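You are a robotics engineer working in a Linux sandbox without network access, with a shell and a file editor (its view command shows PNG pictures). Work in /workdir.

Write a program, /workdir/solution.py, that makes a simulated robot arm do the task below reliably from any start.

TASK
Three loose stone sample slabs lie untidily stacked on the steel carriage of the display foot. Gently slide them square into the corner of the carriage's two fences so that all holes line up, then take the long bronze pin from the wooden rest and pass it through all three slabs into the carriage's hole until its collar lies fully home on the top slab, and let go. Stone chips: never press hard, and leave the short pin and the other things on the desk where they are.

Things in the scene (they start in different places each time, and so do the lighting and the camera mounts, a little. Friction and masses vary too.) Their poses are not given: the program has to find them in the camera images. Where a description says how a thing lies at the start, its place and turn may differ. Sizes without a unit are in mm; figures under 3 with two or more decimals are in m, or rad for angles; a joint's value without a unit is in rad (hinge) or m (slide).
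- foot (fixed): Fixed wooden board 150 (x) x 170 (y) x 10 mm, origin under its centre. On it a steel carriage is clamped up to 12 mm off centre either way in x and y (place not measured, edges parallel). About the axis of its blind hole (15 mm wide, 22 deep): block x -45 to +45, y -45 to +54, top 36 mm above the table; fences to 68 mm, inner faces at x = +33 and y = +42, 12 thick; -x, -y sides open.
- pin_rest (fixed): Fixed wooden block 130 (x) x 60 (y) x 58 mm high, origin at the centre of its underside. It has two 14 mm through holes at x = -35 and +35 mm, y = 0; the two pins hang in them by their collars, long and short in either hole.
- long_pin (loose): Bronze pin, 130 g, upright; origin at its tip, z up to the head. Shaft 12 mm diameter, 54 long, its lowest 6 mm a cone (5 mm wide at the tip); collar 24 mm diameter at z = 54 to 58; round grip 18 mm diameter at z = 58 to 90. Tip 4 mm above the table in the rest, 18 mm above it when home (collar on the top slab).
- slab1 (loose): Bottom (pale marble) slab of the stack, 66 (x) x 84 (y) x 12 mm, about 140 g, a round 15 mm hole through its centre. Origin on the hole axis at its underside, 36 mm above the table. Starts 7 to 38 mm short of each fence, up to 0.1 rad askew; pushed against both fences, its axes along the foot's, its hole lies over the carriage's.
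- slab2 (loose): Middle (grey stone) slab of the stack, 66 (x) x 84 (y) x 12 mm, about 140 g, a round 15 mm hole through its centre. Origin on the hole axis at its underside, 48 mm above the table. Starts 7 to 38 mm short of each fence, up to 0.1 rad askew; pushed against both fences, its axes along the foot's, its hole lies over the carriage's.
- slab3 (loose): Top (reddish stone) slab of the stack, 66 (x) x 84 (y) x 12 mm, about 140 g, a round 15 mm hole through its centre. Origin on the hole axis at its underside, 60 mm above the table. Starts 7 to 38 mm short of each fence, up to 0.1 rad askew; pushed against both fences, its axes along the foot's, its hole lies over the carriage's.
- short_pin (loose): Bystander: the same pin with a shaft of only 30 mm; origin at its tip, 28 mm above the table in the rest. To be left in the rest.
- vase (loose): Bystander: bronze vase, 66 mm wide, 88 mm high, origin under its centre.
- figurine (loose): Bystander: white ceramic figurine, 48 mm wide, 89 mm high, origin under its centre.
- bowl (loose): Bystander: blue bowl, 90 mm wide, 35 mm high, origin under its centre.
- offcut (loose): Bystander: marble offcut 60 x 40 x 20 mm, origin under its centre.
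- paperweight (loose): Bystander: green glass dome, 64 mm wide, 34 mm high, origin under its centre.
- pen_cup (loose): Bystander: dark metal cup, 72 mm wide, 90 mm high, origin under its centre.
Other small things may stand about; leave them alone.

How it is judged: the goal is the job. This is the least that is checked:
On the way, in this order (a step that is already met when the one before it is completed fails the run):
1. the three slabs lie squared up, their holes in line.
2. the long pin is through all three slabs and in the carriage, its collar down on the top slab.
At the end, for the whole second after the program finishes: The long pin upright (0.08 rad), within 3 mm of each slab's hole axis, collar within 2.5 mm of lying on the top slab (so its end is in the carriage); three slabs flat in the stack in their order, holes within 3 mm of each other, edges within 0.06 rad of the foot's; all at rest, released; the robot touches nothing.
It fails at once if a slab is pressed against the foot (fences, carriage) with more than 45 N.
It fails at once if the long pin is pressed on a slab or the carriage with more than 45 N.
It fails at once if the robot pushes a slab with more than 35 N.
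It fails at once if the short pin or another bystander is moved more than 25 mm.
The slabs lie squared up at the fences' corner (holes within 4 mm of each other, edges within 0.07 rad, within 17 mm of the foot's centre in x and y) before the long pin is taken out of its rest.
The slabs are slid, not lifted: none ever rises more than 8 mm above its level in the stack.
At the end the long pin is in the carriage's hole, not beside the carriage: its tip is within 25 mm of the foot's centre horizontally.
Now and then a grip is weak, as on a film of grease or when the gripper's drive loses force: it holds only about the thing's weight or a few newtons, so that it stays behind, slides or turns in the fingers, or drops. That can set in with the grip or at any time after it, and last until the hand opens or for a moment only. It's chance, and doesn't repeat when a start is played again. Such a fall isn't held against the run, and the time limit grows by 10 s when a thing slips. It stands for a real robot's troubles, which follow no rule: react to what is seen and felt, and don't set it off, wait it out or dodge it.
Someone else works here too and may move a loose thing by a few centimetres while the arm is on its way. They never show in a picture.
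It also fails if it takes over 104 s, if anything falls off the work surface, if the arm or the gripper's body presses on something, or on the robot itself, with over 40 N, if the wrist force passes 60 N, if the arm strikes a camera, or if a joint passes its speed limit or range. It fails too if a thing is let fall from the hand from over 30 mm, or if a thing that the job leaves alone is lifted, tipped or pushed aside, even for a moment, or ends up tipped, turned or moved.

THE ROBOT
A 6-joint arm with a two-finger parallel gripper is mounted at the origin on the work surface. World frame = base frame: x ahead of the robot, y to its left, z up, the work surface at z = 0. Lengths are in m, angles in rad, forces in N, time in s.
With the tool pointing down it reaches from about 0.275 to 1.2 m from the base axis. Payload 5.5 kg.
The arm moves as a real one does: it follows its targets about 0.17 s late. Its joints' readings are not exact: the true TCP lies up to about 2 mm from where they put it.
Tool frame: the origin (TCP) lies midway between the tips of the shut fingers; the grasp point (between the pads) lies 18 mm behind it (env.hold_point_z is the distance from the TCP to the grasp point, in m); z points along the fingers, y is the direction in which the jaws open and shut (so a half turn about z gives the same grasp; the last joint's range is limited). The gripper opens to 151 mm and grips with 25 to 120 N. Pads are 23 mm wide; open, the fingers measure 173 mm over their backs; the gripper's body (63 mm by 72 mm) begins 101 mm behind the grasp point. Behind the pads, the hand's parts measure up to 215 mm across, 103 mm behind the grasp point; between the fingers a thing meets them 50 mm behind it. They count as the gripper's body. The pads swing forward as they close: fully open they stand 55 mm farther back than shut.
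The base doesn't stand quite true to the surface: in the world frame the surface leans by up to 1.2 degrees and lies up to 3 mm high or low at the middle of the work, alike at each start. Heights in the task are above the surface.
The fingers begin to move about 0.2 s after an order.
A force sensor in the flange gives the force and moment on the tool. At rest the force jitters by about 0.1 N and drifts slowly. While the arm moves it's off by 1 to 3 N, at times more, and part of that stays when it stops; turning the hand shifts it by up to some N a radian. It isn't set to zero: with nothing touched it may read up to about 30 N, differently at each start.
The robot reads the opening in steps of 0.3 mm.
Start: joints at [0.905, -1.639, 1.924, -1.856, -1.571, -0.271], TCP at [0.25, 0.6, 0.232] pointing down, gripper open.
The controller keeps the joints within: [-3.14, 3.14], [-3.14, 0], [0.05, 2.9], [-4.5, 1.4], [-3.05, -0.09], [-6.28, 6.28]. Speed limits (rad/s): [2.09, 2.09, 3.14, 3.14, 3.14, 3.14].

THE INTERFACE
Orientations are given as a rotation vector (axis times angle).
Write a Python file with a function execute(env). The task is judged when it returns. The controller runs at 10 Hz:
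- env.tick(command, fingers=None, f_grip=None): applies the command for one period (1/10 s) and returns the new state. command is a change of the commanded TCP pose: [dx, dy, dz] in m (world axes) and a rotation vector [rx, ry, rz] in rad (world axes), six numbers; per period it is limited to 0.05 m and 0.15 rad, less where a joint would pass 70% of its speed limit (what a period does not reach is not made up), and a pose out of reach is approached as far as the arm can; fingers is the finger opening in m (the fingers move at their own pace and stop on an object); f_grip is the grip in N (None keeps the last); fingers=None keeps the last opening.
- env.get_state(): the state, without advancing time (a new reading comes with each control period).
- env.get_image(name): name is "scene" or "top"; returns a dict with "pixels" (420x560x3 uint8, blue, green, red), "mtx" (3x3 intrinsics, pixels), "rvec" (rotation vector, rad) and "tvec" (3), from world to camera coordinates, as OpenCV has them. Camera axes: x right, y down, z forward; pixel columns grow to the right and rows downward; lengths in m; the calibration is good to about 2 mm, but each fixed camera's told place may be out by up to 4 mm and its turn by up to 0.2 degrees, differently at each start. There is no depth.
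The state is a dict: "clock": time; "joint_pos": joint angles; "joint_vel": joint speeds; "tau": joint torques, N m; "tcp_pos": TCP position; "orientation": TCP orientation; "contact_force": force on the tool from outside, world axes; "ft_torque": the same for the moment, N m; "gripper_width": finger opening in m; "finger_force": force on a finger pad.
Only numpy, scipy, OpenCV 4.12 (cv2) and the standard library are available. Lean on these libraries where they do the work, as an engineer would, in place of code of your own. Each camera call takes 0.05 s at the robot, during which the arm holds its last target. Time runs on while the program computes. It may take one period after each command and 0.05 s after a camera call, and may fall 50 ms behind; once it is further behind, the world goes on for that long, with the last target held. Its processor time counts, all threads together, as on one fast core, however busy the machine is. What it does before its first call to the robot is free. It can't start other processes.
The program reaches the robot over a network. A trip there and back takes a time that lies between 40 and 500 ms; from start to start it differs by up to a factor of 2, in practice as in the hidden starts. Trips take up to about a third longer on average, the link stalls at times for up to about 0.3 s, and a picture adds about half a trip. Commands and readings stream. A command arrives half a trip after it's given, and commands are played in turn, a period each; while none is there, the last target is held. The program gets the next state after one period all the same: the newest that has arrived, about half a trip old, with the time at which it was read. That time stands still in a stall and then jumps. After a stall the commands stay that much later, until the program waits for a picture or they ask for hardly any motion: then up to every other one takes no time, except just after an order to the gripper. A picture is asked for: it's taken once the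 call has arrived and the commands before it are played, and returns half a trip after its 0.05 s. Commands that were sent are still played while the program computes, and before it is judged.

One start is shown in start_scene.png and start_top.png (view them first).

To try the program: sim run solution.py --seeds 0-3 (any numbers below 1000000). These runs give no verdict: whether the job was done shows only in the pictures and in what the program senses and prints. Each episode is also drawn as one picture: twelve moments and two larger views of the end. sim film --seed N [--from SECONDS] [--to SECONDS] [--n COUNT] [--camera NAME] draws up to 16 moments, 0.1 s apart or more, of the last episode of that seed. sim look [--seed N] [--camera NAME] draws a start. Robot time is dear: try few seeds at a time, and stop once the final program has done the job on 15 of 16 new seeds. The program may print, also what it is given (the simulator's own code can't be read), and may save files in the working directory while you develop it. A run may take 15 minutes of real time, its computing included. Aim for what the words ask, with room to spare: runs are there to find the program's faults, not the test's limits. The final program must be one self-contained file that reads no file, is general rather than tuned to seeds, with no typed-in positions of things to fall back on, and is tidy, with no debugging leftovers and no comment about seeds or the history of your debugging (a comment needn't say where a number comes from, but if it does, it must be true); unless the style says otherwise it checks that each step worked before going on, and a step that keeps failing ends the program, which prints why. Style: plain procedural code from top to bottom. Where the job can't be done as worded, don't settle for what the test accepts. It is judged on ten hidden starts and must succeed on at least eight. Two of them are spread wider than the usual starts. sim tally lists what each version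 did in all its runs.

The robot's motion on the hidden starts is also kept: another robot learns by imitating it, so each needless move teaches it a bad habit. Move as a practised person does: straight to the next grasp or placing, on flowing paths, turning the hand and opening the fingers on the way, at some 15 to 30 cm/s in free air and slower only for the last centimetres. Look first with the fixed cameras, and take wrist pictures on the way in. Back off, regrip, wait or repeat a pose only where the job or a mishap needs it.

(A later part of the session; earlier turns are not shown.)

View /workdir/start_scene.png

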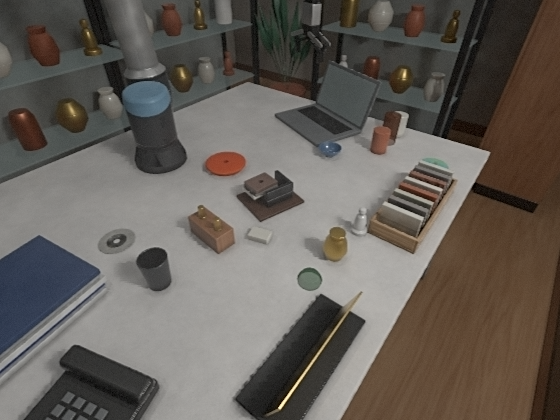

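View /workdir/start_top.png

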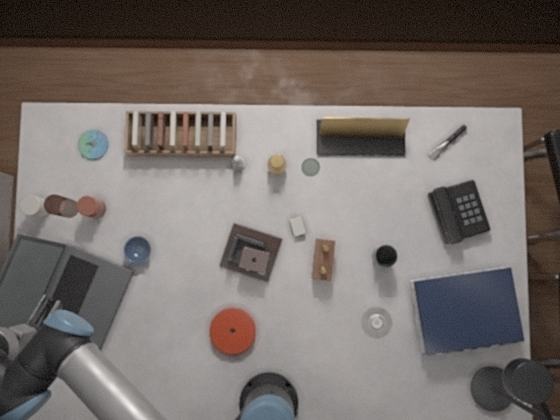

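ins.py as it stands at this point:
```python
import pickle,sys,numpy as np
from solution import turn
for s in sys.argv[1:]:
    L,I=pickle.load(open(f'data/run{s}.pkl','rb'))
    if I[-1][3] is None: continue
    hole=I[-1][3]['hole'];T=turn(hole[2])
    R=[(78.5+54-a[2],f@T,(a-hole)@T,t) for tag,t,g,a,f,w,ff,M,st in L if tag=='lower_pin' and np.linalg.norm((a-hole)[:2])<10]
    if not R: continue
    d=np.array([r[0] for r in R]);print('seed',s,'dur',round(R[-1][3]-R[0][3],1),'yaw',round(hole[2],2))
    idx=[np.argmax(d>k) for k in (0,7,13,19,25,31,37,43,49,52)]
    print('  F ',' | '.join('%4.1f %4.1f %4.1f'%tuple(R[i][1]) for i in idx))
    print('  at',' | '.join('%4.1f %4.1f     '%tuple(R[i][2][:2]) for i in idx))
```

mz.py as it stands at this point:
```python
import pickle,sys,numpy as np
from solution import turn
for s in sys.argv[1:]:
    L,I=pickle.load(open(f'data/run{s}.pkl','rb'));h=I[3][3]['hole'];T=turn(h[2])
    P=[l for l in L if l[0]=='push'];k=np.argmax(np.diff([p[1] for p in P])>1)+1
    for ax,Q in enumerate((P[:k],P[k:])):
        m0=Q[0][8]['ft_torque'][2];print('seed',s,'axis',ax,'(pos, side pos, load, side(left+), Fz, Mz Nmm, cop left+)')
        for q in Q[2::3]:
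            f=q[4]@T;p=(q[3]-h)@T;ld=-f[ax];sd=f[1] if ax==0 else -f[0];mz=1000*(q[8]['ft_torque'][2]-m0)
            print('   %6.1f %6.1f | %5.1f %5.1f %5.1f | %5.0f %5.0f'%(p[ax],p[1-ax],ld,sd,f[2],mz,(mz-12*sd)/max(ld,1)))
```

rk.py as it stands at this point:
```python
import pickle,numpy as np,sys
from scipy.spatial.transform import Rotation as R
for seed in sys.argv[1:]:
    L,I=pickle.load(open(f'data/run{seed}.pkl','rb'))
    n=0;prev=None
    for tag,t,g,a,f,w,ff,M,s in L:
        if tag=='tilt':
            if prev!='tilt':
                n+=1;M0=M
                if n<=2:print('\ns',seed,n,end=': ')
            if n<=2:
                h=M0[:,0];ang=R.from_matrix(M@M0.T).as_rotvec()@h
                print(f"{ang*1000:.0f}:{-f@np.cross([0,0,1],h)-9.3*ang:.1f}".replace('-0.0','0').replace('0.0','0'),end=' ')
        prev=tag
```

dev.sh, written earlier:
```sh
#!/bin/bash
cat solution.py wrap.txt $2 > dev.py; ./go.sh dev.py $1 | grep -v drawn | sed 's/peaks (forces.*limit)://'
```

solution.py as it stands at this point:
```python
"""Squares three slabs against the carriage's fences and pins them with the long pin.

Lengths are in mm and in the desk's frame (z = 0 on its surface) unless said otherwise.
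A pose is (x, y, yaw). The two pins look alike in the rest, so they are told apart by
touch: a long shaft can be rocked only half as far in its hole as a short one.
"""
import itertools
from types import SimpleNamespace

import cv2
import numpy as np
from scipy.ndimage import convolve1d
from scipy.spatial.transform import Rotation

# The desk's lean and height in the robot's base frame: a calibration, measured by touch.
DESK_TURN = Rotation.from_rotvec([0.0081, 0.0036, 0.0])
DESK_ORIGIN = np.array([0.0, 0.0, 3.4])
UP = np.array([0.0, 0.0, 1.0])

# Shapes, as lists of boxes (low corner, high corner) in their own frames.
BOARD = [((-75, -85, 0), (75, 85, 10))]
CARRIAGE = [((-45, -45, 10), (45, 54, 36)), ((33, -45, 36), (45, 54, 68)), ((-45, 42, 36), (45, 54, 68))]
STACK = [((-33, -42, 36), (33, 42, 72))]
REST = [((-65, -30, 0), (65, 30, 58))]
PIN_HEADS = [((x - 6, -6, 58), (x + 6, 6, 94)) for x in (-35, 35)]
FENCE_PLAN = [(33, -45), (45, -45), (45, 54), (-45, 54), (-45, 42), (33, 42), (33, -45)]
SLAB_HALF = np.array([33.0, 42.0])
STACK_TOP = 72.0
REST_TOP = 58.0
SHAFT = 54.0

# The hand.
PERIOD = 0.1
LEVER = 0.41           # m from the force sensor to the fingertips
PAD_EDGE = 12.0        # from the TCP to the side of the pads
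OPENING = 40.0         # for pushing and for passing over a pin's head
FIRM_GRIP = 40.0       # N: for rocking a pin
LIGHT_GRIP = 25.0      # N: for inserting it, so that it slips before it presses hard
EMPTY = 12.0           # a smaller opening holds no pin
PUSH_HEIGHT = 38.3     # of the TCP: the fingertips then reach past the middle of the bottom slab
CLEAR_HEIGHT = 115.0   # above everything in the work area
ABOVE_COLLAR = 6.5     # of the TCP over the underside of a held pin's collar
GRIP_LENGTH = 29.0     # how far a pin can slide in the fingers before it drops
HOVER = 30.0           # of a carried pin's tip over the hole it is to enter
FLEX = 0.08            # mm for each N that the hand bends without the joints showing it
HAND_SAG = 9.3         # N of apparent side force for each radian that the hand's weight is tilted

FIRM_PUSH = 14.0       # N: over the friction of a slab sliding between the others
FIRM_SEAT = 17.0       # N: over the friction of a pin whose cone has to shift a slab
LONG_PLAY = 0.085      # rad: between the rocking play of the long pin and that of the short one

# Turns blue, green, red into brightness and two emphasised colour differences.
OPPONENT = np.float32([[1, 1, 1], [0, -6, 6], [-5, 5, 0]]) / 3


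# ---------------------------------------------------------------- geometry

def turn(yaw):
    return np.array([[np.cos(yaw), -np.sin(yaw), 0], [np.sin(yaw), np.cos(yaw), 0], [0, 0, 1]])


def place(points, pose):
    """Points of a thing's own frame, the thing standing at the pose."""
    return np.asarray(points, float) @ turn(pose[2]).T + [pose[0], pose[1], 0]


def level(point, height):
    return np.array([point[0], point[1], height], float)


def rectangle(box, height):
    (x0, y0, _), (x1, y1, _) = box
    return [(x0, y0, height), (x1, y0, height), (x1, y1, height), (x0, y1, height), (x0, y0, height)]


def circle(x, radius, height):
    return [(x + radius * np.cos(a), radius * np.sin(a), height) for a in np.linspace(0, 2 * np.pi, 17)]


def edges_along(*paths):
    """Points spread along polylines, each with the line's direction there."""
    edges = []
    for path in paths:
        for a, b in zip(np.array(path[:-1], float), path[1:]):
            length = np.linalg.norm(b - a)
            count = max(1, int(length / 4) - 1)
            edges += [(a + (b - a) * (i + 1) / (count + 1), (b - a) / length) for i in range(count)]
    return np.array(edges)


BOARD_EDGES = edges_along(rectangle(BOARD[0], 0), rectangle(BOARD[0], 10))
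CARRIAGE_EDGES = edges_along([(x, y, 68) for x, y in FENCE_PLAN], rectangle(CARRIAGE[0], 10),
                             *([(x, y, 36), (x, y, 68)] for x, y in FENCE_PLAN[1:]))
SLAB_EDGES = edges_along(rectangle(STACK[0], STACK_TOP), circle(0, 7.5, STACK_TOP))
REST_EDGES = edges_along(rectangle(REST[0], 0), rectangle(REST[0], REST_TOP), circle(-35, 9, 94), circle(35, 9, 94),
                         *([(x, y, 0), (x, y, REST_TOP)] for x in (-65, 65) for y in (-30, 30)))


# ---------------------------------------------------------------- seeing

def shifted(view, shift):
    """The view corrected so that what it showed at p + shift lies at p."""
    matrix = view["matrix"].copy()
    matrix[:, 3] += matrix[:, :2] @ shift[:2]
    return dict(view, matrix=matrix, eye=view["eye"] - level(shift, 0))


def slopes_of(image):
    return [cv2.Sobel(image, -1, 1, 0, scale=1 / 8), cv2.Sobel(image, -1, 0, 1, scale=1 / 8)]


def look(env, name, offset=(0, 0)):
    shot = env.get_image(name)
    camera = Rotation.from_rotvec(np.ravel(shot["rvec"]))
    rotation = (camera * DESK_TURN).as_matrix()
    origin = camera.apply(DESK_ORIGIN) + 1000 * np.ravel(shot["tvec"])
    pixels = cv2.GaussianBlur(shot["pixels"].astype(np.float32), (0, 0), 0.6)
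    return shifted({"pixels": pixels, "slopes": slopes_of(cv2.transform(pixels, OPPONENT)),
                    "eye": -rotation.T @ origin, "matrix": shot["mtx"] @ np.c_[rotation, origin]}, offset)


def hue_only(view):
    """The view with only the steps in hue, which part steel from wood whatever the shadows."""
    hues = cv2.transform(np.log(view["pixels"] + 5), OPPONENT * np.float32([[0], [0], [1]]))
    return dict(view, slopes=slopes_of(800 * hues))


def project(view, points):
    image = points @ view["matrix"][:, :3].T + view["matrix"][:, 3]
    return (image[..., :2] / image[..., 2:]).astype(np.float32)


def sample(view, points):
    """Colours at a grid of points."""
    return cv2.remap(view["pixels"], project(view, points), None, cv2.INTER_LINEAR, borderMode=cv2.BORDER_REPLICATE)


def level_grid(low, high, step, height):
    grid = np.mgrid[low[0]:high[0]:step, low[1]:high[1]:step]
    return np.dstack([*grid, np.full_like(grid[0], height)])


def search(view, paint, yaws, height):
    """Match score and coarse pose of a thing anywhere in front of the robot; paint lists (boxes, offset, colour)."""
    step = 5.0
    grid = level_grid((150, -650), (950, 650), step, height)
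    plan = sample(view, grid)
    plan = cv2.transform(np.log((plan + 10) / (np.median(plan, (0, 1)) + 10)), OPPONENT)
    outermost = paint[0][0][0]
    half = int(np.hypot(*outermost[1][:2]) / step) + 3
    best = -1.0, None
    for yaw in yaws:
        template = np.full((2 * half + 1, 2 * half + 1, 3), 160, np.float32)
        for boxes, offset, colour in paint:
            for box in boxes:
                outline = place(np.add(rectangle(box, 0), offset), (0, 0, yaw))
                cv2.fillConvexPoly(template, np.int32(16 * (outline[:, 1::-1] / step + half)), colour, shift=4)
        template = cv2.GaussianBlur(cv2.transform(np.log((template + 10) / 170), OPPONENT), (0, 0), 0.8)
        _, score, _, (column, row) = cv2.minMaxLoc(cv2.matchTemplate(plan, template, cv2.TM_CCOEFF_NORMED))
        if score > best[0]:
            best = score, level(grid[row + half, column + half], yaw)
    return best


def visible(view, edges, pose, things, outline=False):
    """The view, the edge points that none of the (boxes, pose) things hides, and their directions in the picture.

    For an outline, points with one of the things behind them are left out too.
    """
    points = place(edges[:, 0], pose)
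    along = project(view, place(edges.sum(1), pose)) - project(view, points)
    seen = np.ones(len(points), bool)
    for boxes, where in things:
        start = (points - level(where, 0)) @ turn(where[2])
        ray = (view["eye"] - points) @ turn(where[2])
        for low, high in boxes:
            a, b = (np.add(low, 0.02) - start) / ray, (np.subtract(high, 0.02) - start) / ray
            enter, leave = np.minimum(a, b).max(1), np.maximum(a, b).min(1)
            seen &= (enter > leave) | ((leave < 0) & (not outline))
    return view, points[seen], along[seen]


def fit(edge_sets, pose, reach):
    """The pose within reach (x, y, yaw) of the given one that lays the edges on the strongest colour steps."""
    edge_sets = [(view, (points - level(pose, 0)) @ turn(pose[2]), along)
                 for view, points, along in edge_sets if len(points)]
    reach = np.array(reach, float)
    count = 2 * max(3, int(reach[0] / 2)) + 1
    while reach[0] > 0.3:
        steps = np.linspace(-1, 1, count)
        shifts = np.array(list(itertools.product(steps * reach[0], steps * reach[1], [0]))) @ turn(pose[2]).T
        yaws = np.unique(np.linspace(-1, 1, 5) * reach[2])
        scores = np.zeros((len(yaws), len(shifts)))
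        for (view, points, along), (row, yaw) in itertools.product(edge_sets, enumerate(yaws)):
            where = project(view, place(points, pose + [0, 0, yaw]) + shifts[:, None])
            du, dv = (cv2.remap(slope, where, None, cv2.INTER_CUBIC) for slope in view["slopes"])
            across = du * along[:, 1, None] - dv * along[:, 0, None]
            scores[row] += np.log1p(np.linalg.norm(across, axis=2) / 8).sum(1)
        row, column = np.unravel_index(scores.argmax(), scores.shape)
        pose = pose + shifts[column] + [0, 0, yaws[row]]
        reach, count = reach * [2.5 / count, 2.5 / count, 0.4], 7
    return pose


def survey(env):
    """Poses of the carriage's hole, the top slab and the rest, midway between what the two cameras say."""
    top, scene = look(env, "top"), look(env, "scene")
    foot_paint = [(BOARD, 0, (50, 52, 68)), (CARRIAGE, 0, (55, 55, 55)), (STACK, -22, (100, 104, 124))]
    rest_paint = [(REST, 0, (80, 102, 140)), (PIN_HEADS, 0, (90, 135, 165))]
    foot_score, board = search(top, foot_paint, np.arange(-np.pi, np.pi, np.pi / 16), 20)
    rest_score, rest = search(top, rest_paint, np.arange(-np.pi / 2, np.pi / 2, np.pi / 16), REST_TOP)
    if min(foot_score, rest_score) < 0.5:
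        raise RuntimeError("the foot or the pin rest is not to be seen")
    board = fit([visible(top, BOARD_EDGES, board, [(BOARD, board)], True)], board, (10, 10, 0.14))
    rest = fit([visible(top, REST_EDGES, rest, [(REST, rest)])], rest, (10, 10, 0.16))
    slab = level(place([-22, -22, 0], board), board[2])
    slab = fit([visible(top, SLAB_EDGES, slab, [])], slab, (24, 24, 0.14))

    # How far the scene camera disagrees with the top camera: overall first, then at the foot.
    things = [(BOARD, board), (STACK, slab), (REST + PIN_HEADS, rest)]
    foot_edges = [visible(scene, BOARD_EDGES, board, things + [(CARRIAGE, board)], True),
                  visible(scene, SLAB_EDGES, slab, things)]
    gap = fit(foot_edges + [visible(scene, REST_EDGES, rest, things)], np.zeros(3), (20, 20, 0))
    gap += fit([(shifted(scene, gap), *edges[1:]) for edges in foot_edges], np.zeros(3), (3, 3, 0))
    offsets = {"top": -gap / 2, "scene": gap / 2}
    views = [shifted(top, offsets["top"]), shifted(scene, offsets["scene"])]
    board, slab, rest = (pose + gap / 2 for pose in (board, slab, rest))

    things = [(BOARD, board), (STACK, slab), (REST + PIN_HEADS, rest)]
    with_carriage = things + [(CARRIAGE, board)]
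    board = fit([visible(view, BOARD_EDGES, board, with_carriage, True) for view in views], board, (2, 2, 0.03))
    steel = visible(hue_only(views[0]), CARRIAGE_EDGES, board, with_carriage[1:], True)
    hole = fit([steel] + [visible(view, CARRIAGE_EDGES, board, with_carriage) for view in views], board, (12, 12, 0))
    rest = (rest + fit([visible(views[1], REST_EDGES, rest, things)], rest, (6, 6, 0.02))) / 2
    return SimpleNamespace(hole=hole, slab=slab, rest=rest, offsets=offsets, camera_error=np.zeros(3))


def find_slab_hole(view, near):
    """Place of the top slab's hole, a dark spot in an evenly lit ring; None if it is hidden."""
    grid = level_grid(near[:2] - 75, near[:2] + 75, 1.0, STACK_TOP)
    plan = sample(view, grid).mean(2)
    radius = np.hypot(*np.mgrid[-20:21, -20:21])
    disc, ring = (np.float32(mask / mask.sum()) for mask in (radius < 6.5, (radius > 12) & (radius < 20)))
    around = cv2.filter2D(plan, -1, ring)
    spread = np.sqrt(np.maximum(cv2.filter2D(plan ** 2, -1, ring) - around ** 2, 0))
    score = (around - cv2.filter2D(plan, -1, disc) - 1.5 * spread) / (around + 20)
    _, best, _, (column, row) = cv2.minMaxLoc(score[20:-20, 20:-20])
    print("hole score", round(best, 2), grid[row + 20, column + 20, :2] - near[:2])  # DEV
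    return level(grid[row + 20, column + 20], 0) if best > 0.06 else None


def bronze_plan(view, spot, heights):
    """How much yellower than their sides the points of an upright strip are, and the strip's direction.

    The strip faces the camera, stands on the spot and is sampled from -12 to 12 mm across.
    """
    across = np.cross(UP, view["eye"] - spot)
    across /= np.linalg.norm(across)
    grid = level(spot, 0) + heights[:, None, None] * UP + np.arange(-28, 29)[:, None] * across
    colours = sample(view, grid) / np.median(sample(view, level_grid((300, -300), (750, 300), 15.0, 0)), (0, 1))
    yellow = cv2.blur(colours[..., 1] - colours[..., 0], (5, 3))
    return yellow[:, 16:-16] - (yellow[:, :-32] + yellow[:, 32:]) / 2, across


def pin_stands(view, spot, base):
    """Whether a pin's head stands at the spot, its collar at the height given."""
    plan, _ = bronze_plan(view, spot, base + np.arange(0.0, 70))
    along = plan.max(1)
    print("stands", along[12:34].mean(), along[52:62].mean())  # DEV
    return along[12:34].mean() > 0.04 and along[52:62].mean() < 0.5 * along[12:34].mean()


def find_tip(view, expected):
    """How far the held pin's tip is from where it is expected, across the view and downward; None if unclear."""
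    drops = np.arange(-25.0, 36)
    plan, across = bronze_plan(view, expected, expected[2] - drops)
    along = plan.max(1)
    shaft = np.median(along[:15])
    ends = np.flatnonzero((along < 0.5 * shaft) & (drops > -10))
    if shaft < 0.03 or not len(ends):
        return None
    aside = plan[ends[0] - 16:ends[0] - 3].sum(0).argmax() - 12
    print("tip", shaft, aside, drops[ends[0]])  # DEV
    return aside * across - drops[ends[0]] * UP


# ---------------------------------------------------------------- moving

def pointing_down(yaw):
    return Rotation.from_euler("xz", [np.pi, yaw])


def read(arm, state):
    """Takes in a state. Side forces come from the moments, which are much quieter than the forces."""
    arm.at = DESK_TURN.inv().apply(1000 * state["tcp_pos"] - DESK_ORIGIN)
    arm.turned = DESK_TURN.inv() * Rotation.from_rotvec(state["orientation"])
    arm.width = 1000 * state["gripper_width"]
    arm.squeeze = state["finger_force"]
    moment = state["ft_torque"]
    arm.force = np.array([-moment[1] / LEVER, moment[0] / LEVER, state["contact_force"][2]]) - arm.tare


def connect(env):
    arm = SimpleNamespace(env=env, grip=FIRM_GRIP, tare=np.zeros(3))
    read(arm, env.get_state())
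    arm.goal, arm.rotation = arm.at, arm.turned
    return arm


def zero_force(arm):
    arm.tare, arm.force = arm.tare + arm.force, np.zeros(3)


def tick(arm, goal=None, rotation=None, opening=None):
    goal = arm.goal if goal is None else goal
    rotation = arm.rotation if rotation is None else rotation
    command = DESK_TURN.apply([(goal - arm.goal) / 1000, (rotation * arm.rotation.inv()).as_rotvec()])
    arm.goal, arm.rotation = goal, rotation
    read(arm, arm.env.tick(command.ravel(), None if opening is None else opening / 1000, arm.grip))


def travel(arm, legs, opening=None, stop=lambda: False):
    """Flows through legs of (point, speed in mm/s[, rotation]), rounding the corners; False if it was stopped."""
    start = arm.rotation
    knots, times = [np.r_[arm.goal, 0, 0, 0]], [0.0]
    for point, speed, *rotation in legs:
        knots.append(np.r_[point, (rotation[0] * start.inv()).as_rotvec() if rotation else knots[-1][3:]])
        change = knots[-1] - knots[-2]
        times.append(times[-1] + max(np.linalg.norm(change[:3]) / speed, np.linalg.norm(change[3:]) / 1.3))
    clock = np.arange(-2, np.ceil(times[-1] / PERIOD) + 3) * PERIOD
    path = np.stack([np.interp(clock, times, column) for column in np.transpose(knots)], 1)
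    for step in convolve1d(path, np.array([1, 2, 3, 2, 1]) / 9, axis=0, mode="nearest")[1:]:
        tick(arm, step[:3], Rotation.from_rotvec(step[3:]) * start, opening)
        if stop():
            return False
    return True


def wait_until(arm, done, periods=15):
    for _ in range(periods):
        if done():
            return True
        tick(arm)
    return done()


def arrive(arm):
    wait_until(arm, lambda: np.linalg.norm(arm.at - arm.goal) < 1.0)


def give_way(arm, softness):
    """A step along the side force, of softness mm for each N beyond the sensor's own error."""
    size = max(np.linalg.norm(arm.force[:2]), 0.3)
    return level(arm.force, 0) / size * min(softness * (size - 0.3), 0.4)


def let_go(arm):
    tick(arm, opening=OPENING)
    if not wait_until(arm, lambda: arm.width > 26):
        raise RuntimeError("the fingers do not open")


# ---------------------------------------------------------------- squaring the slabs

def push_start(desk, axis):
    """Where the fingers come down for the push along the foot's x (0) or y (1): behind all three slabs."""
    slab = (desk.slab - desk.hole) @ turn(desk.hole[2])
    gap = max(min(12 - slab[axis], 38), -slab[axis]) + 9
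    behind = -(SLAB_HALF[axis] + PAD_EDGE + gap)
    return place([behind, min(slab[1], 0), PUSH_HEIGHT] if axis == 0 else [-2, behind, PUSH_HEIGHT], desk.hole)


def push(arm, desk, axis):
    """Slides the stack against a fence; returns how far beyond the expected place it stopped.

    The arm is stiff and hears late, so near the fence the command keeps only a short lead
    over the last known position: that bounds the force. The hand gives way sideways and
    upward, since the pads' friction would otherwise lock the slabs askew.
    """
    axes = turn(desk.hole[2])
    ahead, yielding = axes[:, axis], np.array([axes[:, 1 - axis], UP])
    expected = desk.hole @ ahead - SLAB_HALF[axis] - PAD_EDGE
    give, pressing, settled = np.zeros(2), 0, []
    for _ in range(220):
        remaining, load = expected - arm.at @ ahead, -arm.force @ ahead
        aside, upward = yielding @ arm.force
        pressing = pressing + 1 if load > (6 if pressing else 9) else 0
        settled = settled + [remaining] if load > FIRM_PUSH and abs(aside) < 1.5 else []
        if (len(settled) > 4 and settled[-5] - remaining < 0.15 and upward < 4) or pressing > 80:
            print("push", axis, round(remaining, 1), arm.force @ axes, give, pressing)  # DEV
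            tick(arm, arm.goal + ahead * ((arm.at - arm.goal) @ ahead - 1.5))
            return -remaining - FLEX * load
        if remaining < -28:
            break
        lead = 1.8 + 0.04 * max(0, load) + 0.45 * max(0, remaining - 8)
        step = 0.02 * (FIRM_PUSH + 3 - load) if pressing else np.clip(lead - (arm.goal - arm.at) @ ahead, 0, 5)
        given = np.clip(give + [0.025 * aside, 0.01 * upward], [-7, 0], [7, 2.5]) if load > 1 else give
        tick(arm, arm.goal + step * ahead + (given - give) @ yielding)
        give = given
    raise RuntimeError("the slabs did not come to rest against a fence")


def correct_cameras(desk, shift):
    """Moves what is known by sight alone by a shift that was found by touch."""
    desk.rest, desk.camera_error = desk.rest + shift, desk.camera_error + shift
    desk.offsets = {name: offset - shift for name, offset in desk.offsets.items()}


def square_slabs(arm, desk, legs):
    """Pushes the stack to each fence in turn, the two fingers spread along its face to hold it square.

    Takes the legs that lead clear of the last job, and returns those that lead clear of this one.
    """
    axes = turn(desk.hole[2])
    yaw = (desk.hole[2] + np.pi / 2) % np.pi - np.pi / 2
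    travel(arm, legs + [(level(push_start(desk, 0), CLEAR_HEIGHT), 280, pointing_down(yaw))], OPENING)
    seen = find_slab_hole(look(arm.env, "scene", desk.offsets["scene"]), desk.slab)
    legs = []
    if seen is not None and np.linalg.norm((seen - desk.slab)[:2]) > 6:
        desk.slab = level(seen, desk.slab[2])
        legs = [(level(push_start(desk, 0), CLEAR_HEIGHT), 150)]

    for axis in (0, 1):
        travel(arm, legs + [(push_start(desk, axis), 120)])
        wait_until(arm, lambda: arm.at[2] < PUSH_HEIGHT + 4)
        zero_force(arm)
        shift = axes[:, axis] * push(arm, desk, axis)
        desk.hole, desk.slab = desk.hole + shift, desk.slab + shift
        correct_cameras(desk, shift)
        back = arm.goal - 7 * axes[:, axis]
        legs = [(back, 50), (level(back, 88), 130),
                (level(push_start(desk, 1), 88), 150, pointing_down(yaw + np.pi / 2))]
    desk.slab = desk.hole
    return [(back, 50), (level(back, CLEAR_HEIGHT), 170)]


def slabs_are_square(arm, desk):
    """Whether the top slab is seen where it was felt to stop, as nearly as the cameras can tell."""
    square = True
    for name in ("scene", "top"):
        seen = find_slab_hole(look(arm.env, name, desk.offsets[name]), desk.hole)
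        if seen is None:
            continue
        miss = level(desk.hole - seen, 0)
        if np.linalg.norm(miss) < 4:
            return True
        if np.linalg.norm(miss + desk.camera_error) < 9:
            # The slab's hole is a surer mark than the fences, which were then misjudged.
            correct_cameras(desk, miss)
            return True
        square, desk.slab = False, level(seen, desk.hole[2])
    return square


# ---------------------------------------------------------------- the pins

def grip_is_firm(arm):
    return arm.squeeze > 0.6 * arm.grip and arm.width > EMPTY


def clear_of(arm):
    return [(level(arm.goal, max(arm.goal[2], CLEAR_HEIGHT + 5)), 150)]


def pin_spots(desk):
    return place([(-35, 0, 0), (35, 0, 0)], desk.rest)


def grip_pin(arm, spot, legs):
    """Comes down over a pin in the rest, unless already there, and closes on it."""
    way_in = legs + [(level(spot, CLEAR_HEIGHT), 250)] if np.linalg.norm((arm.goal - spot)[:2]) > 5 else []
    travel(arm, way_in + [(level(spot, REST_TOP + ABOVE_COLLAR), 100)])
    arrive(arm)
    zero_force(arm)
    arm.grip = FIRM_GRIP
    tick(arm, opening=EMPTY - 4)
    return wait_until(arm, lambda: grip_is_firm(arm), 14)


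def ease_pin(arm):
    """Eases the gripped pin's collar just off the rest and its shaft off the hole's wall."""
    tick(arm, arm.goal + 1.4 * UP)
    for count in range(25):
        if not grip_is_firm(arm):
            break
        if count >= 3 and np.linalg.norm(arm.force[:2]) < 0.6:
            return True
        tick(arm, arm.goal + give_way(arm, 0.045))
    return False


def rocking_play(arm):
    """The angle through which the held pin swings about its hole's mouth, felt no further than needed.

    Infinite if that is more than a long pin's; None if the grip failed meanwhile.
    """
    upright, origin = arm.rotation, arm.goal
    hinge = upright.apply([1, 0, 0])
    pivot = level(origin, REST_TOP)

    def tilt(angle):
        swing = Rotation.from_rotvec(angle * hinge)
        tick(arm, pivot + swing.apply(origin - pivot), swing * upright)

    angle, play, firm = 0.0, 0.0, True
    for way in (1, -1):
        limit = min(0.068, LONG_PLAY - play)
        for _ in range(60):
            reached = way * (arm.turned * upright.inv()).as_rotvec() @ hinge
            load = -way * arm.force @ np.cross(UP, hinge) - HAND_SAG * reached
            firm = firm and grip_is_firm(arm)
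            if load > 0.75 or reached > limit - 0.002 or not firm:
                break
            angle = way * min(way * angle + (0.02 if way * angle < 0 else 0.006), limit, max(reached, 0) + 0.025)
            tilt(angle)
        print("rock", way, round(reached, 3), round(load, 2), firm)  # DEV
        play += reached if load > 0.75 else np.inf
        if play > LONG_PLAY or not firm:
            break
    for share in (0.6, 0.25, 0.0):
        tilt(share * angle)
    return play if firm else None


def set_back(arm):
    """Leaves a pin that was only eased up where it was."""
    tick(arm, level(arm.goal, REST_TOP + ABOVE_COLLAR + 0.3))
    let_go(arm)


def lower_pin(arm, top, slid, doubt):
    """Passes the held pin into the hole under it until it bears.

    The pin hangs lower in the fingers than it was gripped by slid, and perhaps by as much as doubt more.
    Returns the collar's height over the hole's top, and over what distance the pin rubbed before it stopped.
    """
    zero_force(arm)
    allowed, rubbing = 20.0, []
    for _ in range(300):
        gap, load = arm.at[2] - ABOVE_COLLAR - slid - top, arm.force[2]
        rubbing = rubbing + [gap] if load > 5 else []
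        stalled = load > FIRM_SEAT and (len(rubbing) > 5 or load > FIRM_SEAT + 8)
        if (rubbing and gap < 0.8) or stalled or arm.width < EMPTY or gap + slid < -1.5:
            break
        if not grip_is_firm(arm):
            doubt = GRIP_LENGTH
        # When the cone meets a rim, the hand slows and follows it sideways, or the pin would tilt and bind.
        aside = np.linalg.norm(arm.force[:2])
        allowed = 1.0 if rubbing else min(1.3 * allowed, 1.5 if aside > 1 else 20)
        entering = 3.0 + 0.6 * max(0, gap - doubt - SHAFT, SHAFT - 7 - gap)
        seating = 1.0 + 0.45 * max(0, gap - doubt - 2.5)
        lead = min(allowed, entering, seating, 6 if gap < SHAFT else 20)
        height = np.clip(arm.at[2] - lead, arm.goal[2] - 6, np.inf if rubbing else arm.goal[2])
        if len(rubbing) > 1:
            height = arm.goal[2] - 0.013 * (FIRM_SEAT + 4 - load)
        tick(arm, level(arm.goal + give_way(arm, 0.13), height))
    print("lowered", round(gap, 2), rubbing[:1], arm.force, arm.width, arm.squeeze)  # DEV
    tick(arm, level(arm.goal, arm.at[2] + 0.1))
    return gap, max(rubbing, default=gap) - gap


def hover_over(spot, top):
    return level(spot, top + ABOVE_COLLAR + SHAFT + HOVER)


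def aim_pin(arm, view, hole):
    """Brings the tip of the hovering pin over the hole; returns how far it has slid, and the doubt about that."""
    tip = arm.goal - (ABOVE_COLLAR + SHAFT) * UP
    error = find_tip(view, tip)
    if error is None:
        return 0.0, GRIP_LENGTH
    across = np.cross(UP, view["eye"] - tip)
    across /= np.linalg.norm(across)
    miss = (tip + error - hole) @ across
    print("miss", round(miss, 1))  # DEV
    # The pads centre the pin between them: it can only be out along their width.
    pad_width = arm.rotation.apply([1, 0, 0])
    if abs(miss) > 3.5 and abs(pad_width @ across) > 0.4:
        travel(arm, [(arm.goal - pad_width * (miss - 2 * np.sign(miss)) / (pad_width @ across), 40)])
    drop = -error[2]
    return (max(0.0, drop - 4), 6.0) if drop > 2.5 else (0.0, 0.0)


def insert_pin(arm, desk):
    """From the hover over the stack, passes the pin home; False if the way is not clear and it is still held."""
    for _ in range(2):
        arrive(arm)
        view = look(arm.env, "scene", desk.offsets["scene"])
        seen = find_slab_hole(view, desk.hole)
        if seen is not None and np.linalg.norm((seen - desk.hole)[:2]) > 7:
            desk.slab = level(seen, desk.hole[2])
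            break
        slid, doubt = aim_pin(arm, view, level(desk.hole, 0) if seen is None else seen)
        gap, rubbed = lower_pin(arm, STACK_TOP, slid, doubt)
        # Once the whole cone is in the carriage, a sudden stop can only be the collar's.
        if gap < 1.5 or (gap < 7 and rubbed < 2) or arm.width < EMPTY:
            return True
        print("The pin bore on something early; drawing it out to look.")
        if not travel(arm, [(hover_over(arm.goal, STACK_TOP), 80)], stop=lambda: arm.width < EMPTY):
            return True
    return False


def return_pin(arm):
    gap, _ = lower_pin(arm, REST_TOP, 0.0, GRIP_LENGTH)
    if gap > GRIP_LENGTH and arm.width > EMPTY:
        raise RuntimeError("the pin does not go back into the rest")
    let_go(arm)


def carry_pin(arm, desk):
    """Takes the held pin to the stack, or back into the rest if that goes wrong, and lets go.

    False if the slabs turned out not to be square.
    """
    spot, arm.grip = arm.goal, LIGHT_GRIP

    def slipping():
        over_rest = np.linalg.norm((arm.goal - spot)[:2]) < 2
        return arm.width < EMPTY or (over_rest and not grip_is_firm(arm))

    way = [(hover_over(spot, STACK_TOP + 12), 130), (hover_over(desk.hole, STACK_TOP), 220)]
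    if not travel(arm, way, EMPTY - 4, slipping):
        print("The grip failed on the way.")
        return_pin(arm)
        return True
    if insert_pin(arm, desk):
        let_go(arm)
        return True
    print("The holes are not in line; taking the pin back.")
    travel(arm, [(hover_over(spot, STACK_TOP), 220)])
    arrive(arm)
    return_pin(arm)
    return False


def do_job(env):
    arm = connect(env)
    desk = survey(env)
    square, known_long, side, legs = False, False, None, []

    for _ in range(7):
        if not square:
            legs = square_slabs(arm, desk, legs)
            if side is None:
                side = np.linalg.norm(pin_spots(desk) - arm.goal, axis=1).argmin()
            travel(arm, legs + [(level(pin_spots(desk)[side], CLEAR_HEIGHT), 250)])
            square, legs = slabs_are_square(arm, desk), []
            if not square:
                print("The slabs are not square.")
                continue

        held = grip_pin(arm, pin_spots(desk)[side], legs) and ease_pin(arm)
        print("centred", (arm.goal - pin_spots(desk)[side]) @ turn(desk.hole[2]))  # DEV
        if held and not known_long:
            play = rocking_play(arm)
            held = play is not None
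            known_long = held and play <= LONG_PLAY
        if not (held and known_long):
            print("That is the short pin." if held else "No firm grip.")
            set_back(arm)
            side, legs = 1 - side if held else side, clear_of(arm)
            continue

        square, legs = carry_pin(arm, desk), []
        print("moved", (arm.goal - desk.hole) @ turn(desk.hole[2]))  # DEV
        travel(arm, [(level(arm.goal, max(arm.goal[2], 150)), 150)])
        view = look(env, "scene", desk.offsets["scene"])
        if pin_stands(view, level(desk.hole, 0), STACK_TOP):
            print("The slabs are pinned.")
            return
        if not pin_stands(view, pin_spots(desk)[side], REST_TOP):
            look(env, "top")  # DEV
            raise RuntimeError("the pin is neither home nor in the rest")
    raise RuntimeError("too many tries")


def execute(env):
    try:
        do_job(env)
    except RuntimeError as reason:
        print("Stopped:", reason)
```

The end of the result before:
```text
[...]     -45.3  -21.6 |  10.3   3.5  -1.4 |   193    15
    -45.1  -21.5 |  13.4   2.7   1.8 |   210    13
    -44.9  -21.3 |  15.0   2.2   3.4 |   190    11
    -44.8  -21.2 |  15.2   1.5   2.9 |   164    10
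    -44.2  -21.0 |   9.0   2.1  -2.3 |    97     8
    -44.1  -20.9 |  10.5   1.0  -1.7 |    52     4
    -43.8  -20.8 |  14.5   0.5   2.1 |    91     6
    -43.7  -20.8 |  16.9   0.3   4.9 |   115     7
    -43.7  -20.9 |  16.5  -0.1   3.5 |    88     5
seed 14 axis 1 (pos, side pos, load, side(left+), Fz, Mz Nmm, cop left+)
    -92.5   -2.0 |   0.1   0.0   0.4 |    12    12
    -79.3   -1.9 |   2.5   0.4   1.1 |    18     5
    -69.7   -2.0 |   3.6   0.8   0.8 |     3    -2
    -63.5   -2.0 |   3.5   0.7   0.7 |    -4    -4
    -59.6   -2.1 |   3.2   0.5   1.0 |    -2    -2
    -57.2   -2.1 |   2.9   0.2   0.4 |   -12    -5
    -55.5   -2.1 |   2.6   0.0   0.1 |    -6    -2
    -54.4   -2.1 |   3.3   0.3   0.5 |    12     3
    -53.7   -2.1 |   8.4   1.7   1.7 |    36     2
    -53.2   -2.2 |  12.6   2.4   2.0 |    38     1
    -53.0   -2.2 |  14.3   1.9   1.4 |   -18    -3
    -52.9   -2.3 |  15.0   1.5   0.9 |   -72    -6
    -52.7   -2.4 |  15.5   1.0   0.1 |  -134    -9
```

```bash
cd /workdir && python3 - <<'P'
s=open('solution.py').read()
def rep(a,b):
    global s
    assert s.count(a)==1,a
    s=s.replace(a,b)
rep("FIRM_GRIP = 40.0       # N: for rocking a pin\nLIGHT_GRIP = 25.0      # N: for inserting it, so that it slips before it presses hard","GRIP = 25.0            # N: light, so that a pin slips before it presses hard")
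rep("opening / 1000, arm.grip))","opening / 1000, GRIP))")
rep("grip=FIRM_GRIP, ","")
rep("0.6 * arm.grip","0.6 * GRIP")
rep("    arm.grip = FIRM_GRIP\n","")
rep("    spot, arm.grip = arm.goal, LIGHT_GRIP\n","    spot = arm.goal\n")
rep("travel(arm, way, EMPTY - 4, slipping)","travel(arm, way, stop=slipping)")
rep("LONG_PLAY = 0.085","LONG_PLAY = 0.060")
rep("pivot = level(origin, REST_TOP)","pivot = level(origin, REST_TOP + 10)")
rep("limit = min(0.068, LONG_PLAY - play)","limit = min(LONG_PLAY - 0.005, LONG_PLAY - play)")
rep("play += reached if load > 0.75 else np.inf","play += reached - (load - 0.75) / 160 if load > 0.75 else np.inf")
rep('''round(load, 2), firm)  # DEV''','''round(load, 2), firm, round(play + reached - (load - 0.75) / 160, 3))  # DEV''')
rep('''        aside, upward = yielding @ arm.force
        pressing = pressing + 1 if load > (6 if pressing else 9) else 0
''','''        pressing = pressing + 1 if load > (6 if pressing else 9) else 0
        aside, upward = yielding @ arm.force + [0.33 * load if pressing else 0, 0]
''')
rep("or pressing > 80","or pressing > 100")
rep("[-7, 0], [7, 2.5]","[-10, 0], [10, 3.5]")
open('solution.py','w').write(s)
P
cat > full.txt <<'P'

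_rp=rocking_play
def rocking_play(arm):
    global LONG_PLAY
    k=LONG_PLAY;LONG_PLAY=0.1
    r=_rp(arm);LONG_PLAY=k;return r
P
./dev.sh 8,14,18,19 full.txt; python3 ins.py 8 14 18 19;python3 mz.py 8 14; python3 rk.py 8 14 18 19
```

```text
seed 8: ran (48.4 s, 0.41 s of it while the program computed)
   {'wrist_N': 18.61, 'joint_speed': 0.41}
  printed:
    hole score 0.25 [ 1. -2.]
    push 0 1.2 [-16.48  -4.75   0.31] [4.09 1.62] 60
    push 1 -4.7 [ -4.42 -15.33  -0.5 ] [0.18 0.  ] 12
    hole score 0.37 [0. 0.]
    centred [-0.27  0.06 65.9 ]
    rock 1 0.074 1.16 True 0.071
    rock -1 0.015 1.13 True 0.084
    That is the short pin.
    centred [-0.24  0.05 65.9 ]
    rock 1 0.043 1.57 True 0.038
    rock -1 0.013 1.95 True 0.043
    hole score 0.35 [0. 0.]
    tip 0.12712413 1 -2.0
    miss 1.0
    lowered 0.03 [np.float64(0.03282828190955911)] [-1.65  0.82  7.02] 16.284 25.73804134153761
    moved [-0.01  0.02 78.31]
    stands 0.112459116 0.002953025
    The slabs are pinned.
seed 14: ran (44.68 s, 0.38 s of it while the program computed)
   {'wrist_N': 18.58, 'joint_speed': 0.43}
  printed:
    hole score 0.16 [ 1. -2.]
    push 0 -3.2 [-14.52  -5.1    1.52] [4.9  2.01] 56
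    push 1 4.5 [ -4.33 -16.1    2.35] [0.09 0.37] 11
    hole score 0.18 [ 2. -2.]
    centred [-0.03  0.03 65.9 ]
    rock 1 0.062 1.13 True 0.059
    rock -1 0.026 1.35 True 0.082
    That is the short pin.
    centred [-0.08  0.06 65.9 ]
    rock 1 0.031 1.46 True 0.027
    rock -1 0.022 1.46 True 0.045
    hole score 0.17 [ 1. -2.]
    tip 0.103268035 -1 0.0
    miss -0.9
    lowered -0.12 [np.float64(-0.12214199088452915)] [-1.63 -0.01  5.73] 16.284 25.723575339652598
    moved [-0.01 -0.5  78.22]
    stands 0.08765789 0.0027115785
    The slabs are pinned.
seed 18: ran (41.83 s, 0.39 s of it while the program computed)
   {'wrist_N': 21.51, 'joint_speed': 0.45}
  printed:
    hole score 0.23 [ 0. -2.]
    push 0 -0.5 [-14.12  -3.23   1.6 ] [3.76 2.32] 31
    push 1 0.5 [ -4.34 -16.39   3.04] [0.95 1.52] 23
    hole score 0.2 [0. 1.]
    centred [-0.51 -0.01 65.9 ]
    No firm grip.
    centred [-0.64 -0.01 65.9 ]
    rock 1 0.037 1.04 True 0.035
    rock -1 0.017 1.99 True 0.044
    hole score 0.2 [ 1. -1.]
    tip 0.11771281 -1 0.0
    miss -1.4
    lowered -0.04 [np.float64(-0.04350408459760047)] [-1.68 -0.1   6.99] 16.284 25.822907598922598
    moved [ 0.16  0.33 78.85]
    stands 0.09534168 0.014928661
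    The slabs are pinned.
seed 19: ran (45.76 s, 0.38 s of it while the program computed)
   {'wrist_N': 23.45, 'joint_speed': 0.46}
  printed:
    hole score 0.22 [0. 0.]
    push 0 -2.5 [-14.97  -4.05   3.33] [0.86 1.72] 20
    push 1 1.1 [ -4.69 -16.27   2.97] [0.94 1.54] 21
    hole score 0.3 [-3.  2.]
    centred [-0.02  0.01 65.9 ]
    rock 1 0.049 0.85 True 0.048
    rock -1 0.037 1.34 True 0.082
    That is the short pin.
    centred [-0.02  0.01 65.9 ]
    rock 1 0.031 1.53 True 0.026
    rock -1 0.021 0.9 True 0.046
    hole score 0.18 [-2.  1.]
    tip 0.10353869 -1 -1.0
    miss -0.0
    lowered 0.09 [np.float64(0.09249718194313061)] [-2.26  0.19  8.27] 16.284 26.006969661684707
    moved [ 0.06  0.6  79.  ]
    stands 0.11663587 0.0038474884
    The slabs are pinned.
4 run

seed 8 dur 6.1 yaw 0.32
  F   0.0  0.0 -0.2 | -0.0  0.0 -0.1 |  0.0  0.1 -0.4 | -0.0  0.0  0.3 |  0.0  0.1 -0.0 | -0.0  0.0 -0.5 |  0.0  0.0 -0.6 | -0.0  0.0  0.1 |  0.0  0.1  0.2 |  0.0 -0.0  0.2
  at -0.1  0.1      | -0.1  0.1      | -0.1  0.1      | -0.1  0.1      | -0.1  0.1      | -0.1  0.0      | -0.1  0.1      | -0.1  0.1      | -0.1  0.1      | -0.1  0.1     
seed 14 dur 6.2 yaw 0.26
  F  -0.0 -0.0  0.0 | -0.0 -0.4  0.5 |  0.0 -0.4  0.3 |  0.0 -0.6  0.6 |  0.0 -0.6  0.1 | -0.0 -0.6  0.2 | -0.0 -0.3  0.6 |  0.1 -0.2 -0.7 |  0.1 -0.3  0.1 |  0.0 -0.2  0.7
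  at -0.1  0.0      | -0.1 -0.0      | -0.1 -0.1      | -0.1 -0.2      | -0.1 -0.2      | -0.1 -0.4      | -0.1 -0.5      | -0.1 -0.5      | -0.1 -0.5      | -0.1 -0.5     
seed 18 dur 6.5 yaw -0.29
  F   0.0 -0.0 -0.2 |  0.0  0.2  0.9 |  0.0  0.3  0.3 |  0.1  0.3  0.6 |  0.2  0.4  0.5 |  0.1  0.3  0.5 |  0.1  0.3  0.6 |  0.3  0.6  0.4 |  0.2  0.4  0.6 |  0.1  0.2  0.3
  at -0.1 -0.1      | -0.1 -0.1      | -0.1 -0.0      | -0.1 -0.0      | -0.1  0.0      | -0.0  0.0      | -0.1  0.0      | -0.0  0.1      |  0.1  0.2      |  0.1  0.3     
seed 19 dur 6.5 yaw -0.31
  F   0.0 -0.0  0.1 | -0.0  0.5 -0.2 | -0.0  0.4  1.5 | -0.0  0.4  1.0 | -0.0  0.3  0.6 |  0.0  0.3  0.1 | -0.0  0.3  0.2 |  0.3  0.6  0.2 |  0.2  0.5 -0.1 |  0.1  0.2 -0.1
  at -0.1 -0.0      | -0.0  0.0      | -0.1  0.1      | -0.1  0.2      | -0.1  0.3      | -0.1  0.3      | -0.1  0.3      | -0.1  0.3      | -0.0  0.5      |  0.0  0.6     
seed 8 axis 0 (pos, side pos, load, side(left+), Fz, Mz Nmm, cop left+)
    -75.9  -24.0 |   0.2  -0.0   1.0 |     8     8
    -65.0  -24.2 |   4.4  -0.0   3.5 |    55    13
    -58.3  -24.2 |   4.3   0.0   3.1 |    52    12
    -54.1  -24.2 |   4.7  -0.4   3.1 |    45    11
    -51.4  -24.2 |   3.8  -0.5   1.1 |    33    10
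    -49.7  -24.1 |   3.5  -0.5   1.8 |    23     8
    -48.7  -24.3 |   9.1  -0.8   5.3 |    34     5
    -48.1  -24.4 |  14.9  -0.4  10.1 |   116     8
    -47.8  -24.2 |  14.1  -2.1   6.3 |    36     4
    -47.6  -23.7 |  11.1  -1.8   2.2 |    23     4
    -47.3  -23.3 |  10.2  -1.4   0.9 |    18     3
    -47.0  -23.1 |  10.4  -0.6   0.9 |    51     6
    -46.7  -23.0 |  12.4  -1.2   1.9 |    53     5
    -46.5  -22.8 |  13.0  -1.4   2.1 |    41     4
    -46.2  -22.4 |  10.9   0.2   0.3 |    83     7
    -45.8  -22.1 |  10.9  -0.2   0.6 |    92     9
    -45.5  -21.8 |  11.9  -0.5   1.0 |    78     7
    -45.2  -21.7 |  13.3  -1.3   1.6 |    56     5
    -45.0  -21.6 |  14.0  -1.7   1.2 |    39     4
    -44.8  -21.2 |  13.4  -0.9   1.0 |    72     6
    -44.5  -20.8 |  11.9   0.1   0.5 |    93     8
    -44.3  -20.7 |  13.2  -1.1   0.7 |    59     5
    -44.0  -20.5 |  13.2  -1.6   0.6 |    23     3
    -44.0  -20.4 |  14.6  -2.7   0.6 |     8     3
    -43.8  -20.3 |  15.8  -3.6   0.9 |   -13     2
    -43.8  -20.2 |  16.3  -4.4   0.7 |   -20     2
    -43.7  -20.2 |  16.6  -4.9   0.1 |   -41     1
seed 8 axis 1 (pos, side pos, load, side(left+), Fz, Mz Nmm, cop left+)
    -96.1   -2.0 |   0.1  -0.0   0.3 |     1     1
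    -83.6   -2.0 |  -0.1  -0.0   0.3 |   -12   -12
    -75.6   -2.0 |   0.9  -0.0   0.5 |    -7    -7
    -70.7   -1.9 |   2.5   0.0  -0.3 |   -40   -16
    -67.5   -1.9 |   2.6  -0.0  -0.0 |   -21    -8
    -65.6   -1.9 |   2.6   0.0  -0.1 |   -10    -4
    -64.3   -1.9 |   2.6   0.1  -0.2 |     1     0
    -63.1   -2.0 |   2.6   0.1   0.4 |   -11    -5
    -61.9   -1.9 |   2.6   0.1   0.4 |    -7    -3
    -60.6   -2.0 |   2.6   0.1   0.3 |    -6    -3
    -59.4   -2.0 |   2.5   0.1   0.3 |   -16    -7
    -58.2   -2.0 |   2.5   0.1   0.2 |   -20    -8
    -57.0   -2.0 |   2.4   0.1   0.1 |   -19    -8
    -55.8   -2.0 |   2.4   0.0  -0.0 |   -10    -4
    -54.7   -2.0 |   4.3   0.3   0.3 |   -12    -4
    -53.8   -2.0 |   6.0   1.0  -0.1 |    10    -0
    -53.3   -2.1 |   9.8   1.9  -1.1 |   -25    -5
    -53.1   -2.1 |  12.3   2.3  -1.1 |   -49    -6
    -52.8   -2.1 |  13.9   3.2  -0.8 |   -20    -4
    -52.8   -2.0 |  14.9   4.0  -0.7 |    33    -1
    -52.7   -2.0 |  15.6   4.6  -0.4 |    52    -0
seed 14 axis 0 (pos, side pos, load, side(left+), Fz, Mz Nmm, cop left+)
    -85.9  -23.9 |   0.1  -0.0   0.1 |    -4    -3
    -73.3  -24.0 |   3.7  -1.4   1.1 |  -118   -27
    -65.6  -24.0 |   4.8  -0.2   3.9 |    31     7
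    -60.3  -24.1 |   4.7  -0.3   3.5 |     7     2
    -57.0  -24.0 |   3.6  -0.2   2.4 |    19     6
    -54.9  -24.0 |   3.1  -0.2   0.9 |    11     4
    -53.7  -24.0 |   2.9  -0.2   0.2 |     4     2
    -52.5  -24.0 |   2.8  -0.1   0.6 |    17     7
    -51.3  -24.1 |   4.3  -0.1   1.3 |    33     8
    -50.3  -24.1 |   7.3  -0.2   4.4 |    46     7
    -49.6  -24.1 |  12.0  -0.2   8.1 |    85     7
    -49.1  -23.7 |   8.8   0.1   3.0 |    52     6
    -48.6  -23.5 |   6.9   0.0   1.0 |    33     5
    -48.2  -23.3 |   9.3   0.1   3.0 |    67     7
    -47.9  -23.0 |  11.6   0.0   5.2 |    93     8
    -47.5  -22.7 |  10.9   0.6   3.6 |   103     9
    -47.2  -22.3 |  10.0   1.3   1.8 |   131    12
    -46.9  -21.9 |  10.1   1.8   1.3 |   153    13
    -46.5  -21.5 |  10.8   1.9   2.2 |   162    13
    -46.1  -21.0 |  10.4   2.2   1.3 |   172    14
    -45.8  -20.6 |   9.5   2.8  -0.4 |   190    16
    -45.4  -20.2 |  11.0   2.2   1.1 |   172    13
    -45.1  -19.9 |  13.8   0.5   3.5 |   128     9
    -44.4  -19.6 |   8.4  -0.6  -1.6 |    20     3
    -44.3  -19.5 |  11.4  -2.0   1.4 |   -11     1
    -44.1  -19.5 |  15.2  -2.6   5.3 |    14     3
    -43.9  -19.4 |  16.1  -3.7   5.0 |   -28     1
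    -43.9  -19.3 |  14.8  -4.6   2.5 |  -104    -3
    -43.9  -19.2 |  14.6  -5.2   1.2 |  -133    -5
seed 14 axis 1 (pos, side pos, load, side(left+), Fz, Mz Nmm, cop left+)
    -92.3   -2.0 |   0.1   0.0   0.6 |    -5    -6
    -79.1   -2.0 |   2.9   0.7   2.9 |    38    10
    -69.4   -1.9 |   3.3   0.6   1.2 |   -24    -9
    -63.2   -2.0 |   3.2   0.5   1.0 |   -14    -6
    -59.4   -2.1 |   2.9   0.3   0.2 |   -15    -7
    -56.9   -2.1 |   2.6   0.1   0.0 |     1    -0
    -55.3   -2.1 |   2.5   0.0  -0.1 |     5     2
    -54.1   -2.1 |   3.2   0.2   0.0 |    18     5
    -53.5   -2.1 |   8.8   2.0   1.6 |    58     4
    -53.1   -2.1 |  12.7   2.6   2.0 |    56     2
    -52.8   -2.0 |  14.7   3.2   2.0 |    53     1
    -52.8   -2.0 |  15.6   3.9   2.1 |    86     2
    -52.7   -2.0 |  16.2   4.5   2.2 |   116     4

s 8 1: 0:0 1:0 4:0 8:0 14:0 20:0 26:0 32:0 38:0 44:0 50:0 56:0 62:-0.1 67:0.4 73:1.2 79:2.0 83:2.1 76:0.6 61:0 44:0 24:0 6:-0.1 -7:-0.1 -15:-1.1 -21:-1.9 -24:-2.1 -20:-1.7 
s 8 2: 0:0 1:-0.1 4:0 8:0 14:0 20:0 26:0 32:0 38:0.5 43:1.6 49:2.6 53:2.7 46:0.9 31:0 15:-0.1 3:-0.1 -6:-0.6 -13:-2.0 -19:-3.3 -23:-3.8 -20:-2.8 
s 14 1: 0:0 1:-0.1 4:0 8:0 14:0 20:0 26:-0.1 32:0 38:0 44:0 49:0 56:0.3 62:1.1 67:2.0 71:2.1 64:0.5 49:0 32:0 15:-0.1 1:-0.1 -8:0 -15:-0.1 -21:-0.7 -26:-1.4 -32:-2.1 -35:-2.1 -29:-1.1 
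s 14 2: 0:0 1:-0.1 4:0 8:0 14:0 20:0 26:0.2 31:1.5 37:2.6 41:3.1 34:1.1 19:0 3:-0.1 -9:0 -17:-0.6 -22:-1.5 -26:-2.5 -30:-3.1 -26:-1.6 
s 18 1: 0:0 0:-0.1 3:0 7:0 13:0 19:0 25:0 31:0.1 36:1.0 42:2.1 47:2.5 41:0.9 28:0 11:-0.1 -2:0 -11:-0.6 -17:-2.0 -22:-2.9 -26:-3.4 -23:-2.3 
s 19 1: 0:0 0:0 3:0 7:0 13:0 19:0 25:0 31:0 37:0 43:0.1 48:0.9 54:1.6 59:1.7 53:0.6 40:0 23:0 4:-0.1 -9:-0.1 -18:-0.1 -22:0 -27:-0.1 -32:-0.6 -38:-1.3 -43:-2.1 -46:-1.9 -41:-0.9 
s 19 2: 0:0 0:0 3:0 8:0 13:0 19:0 25:0.5 30:1.5 36:2.6 41:2.9 35:1.3 23:0.1 5:0 -7:0 -16:0 -21:-0.9 -26:-1.9 -30:-2.4 -27:-1.2
```

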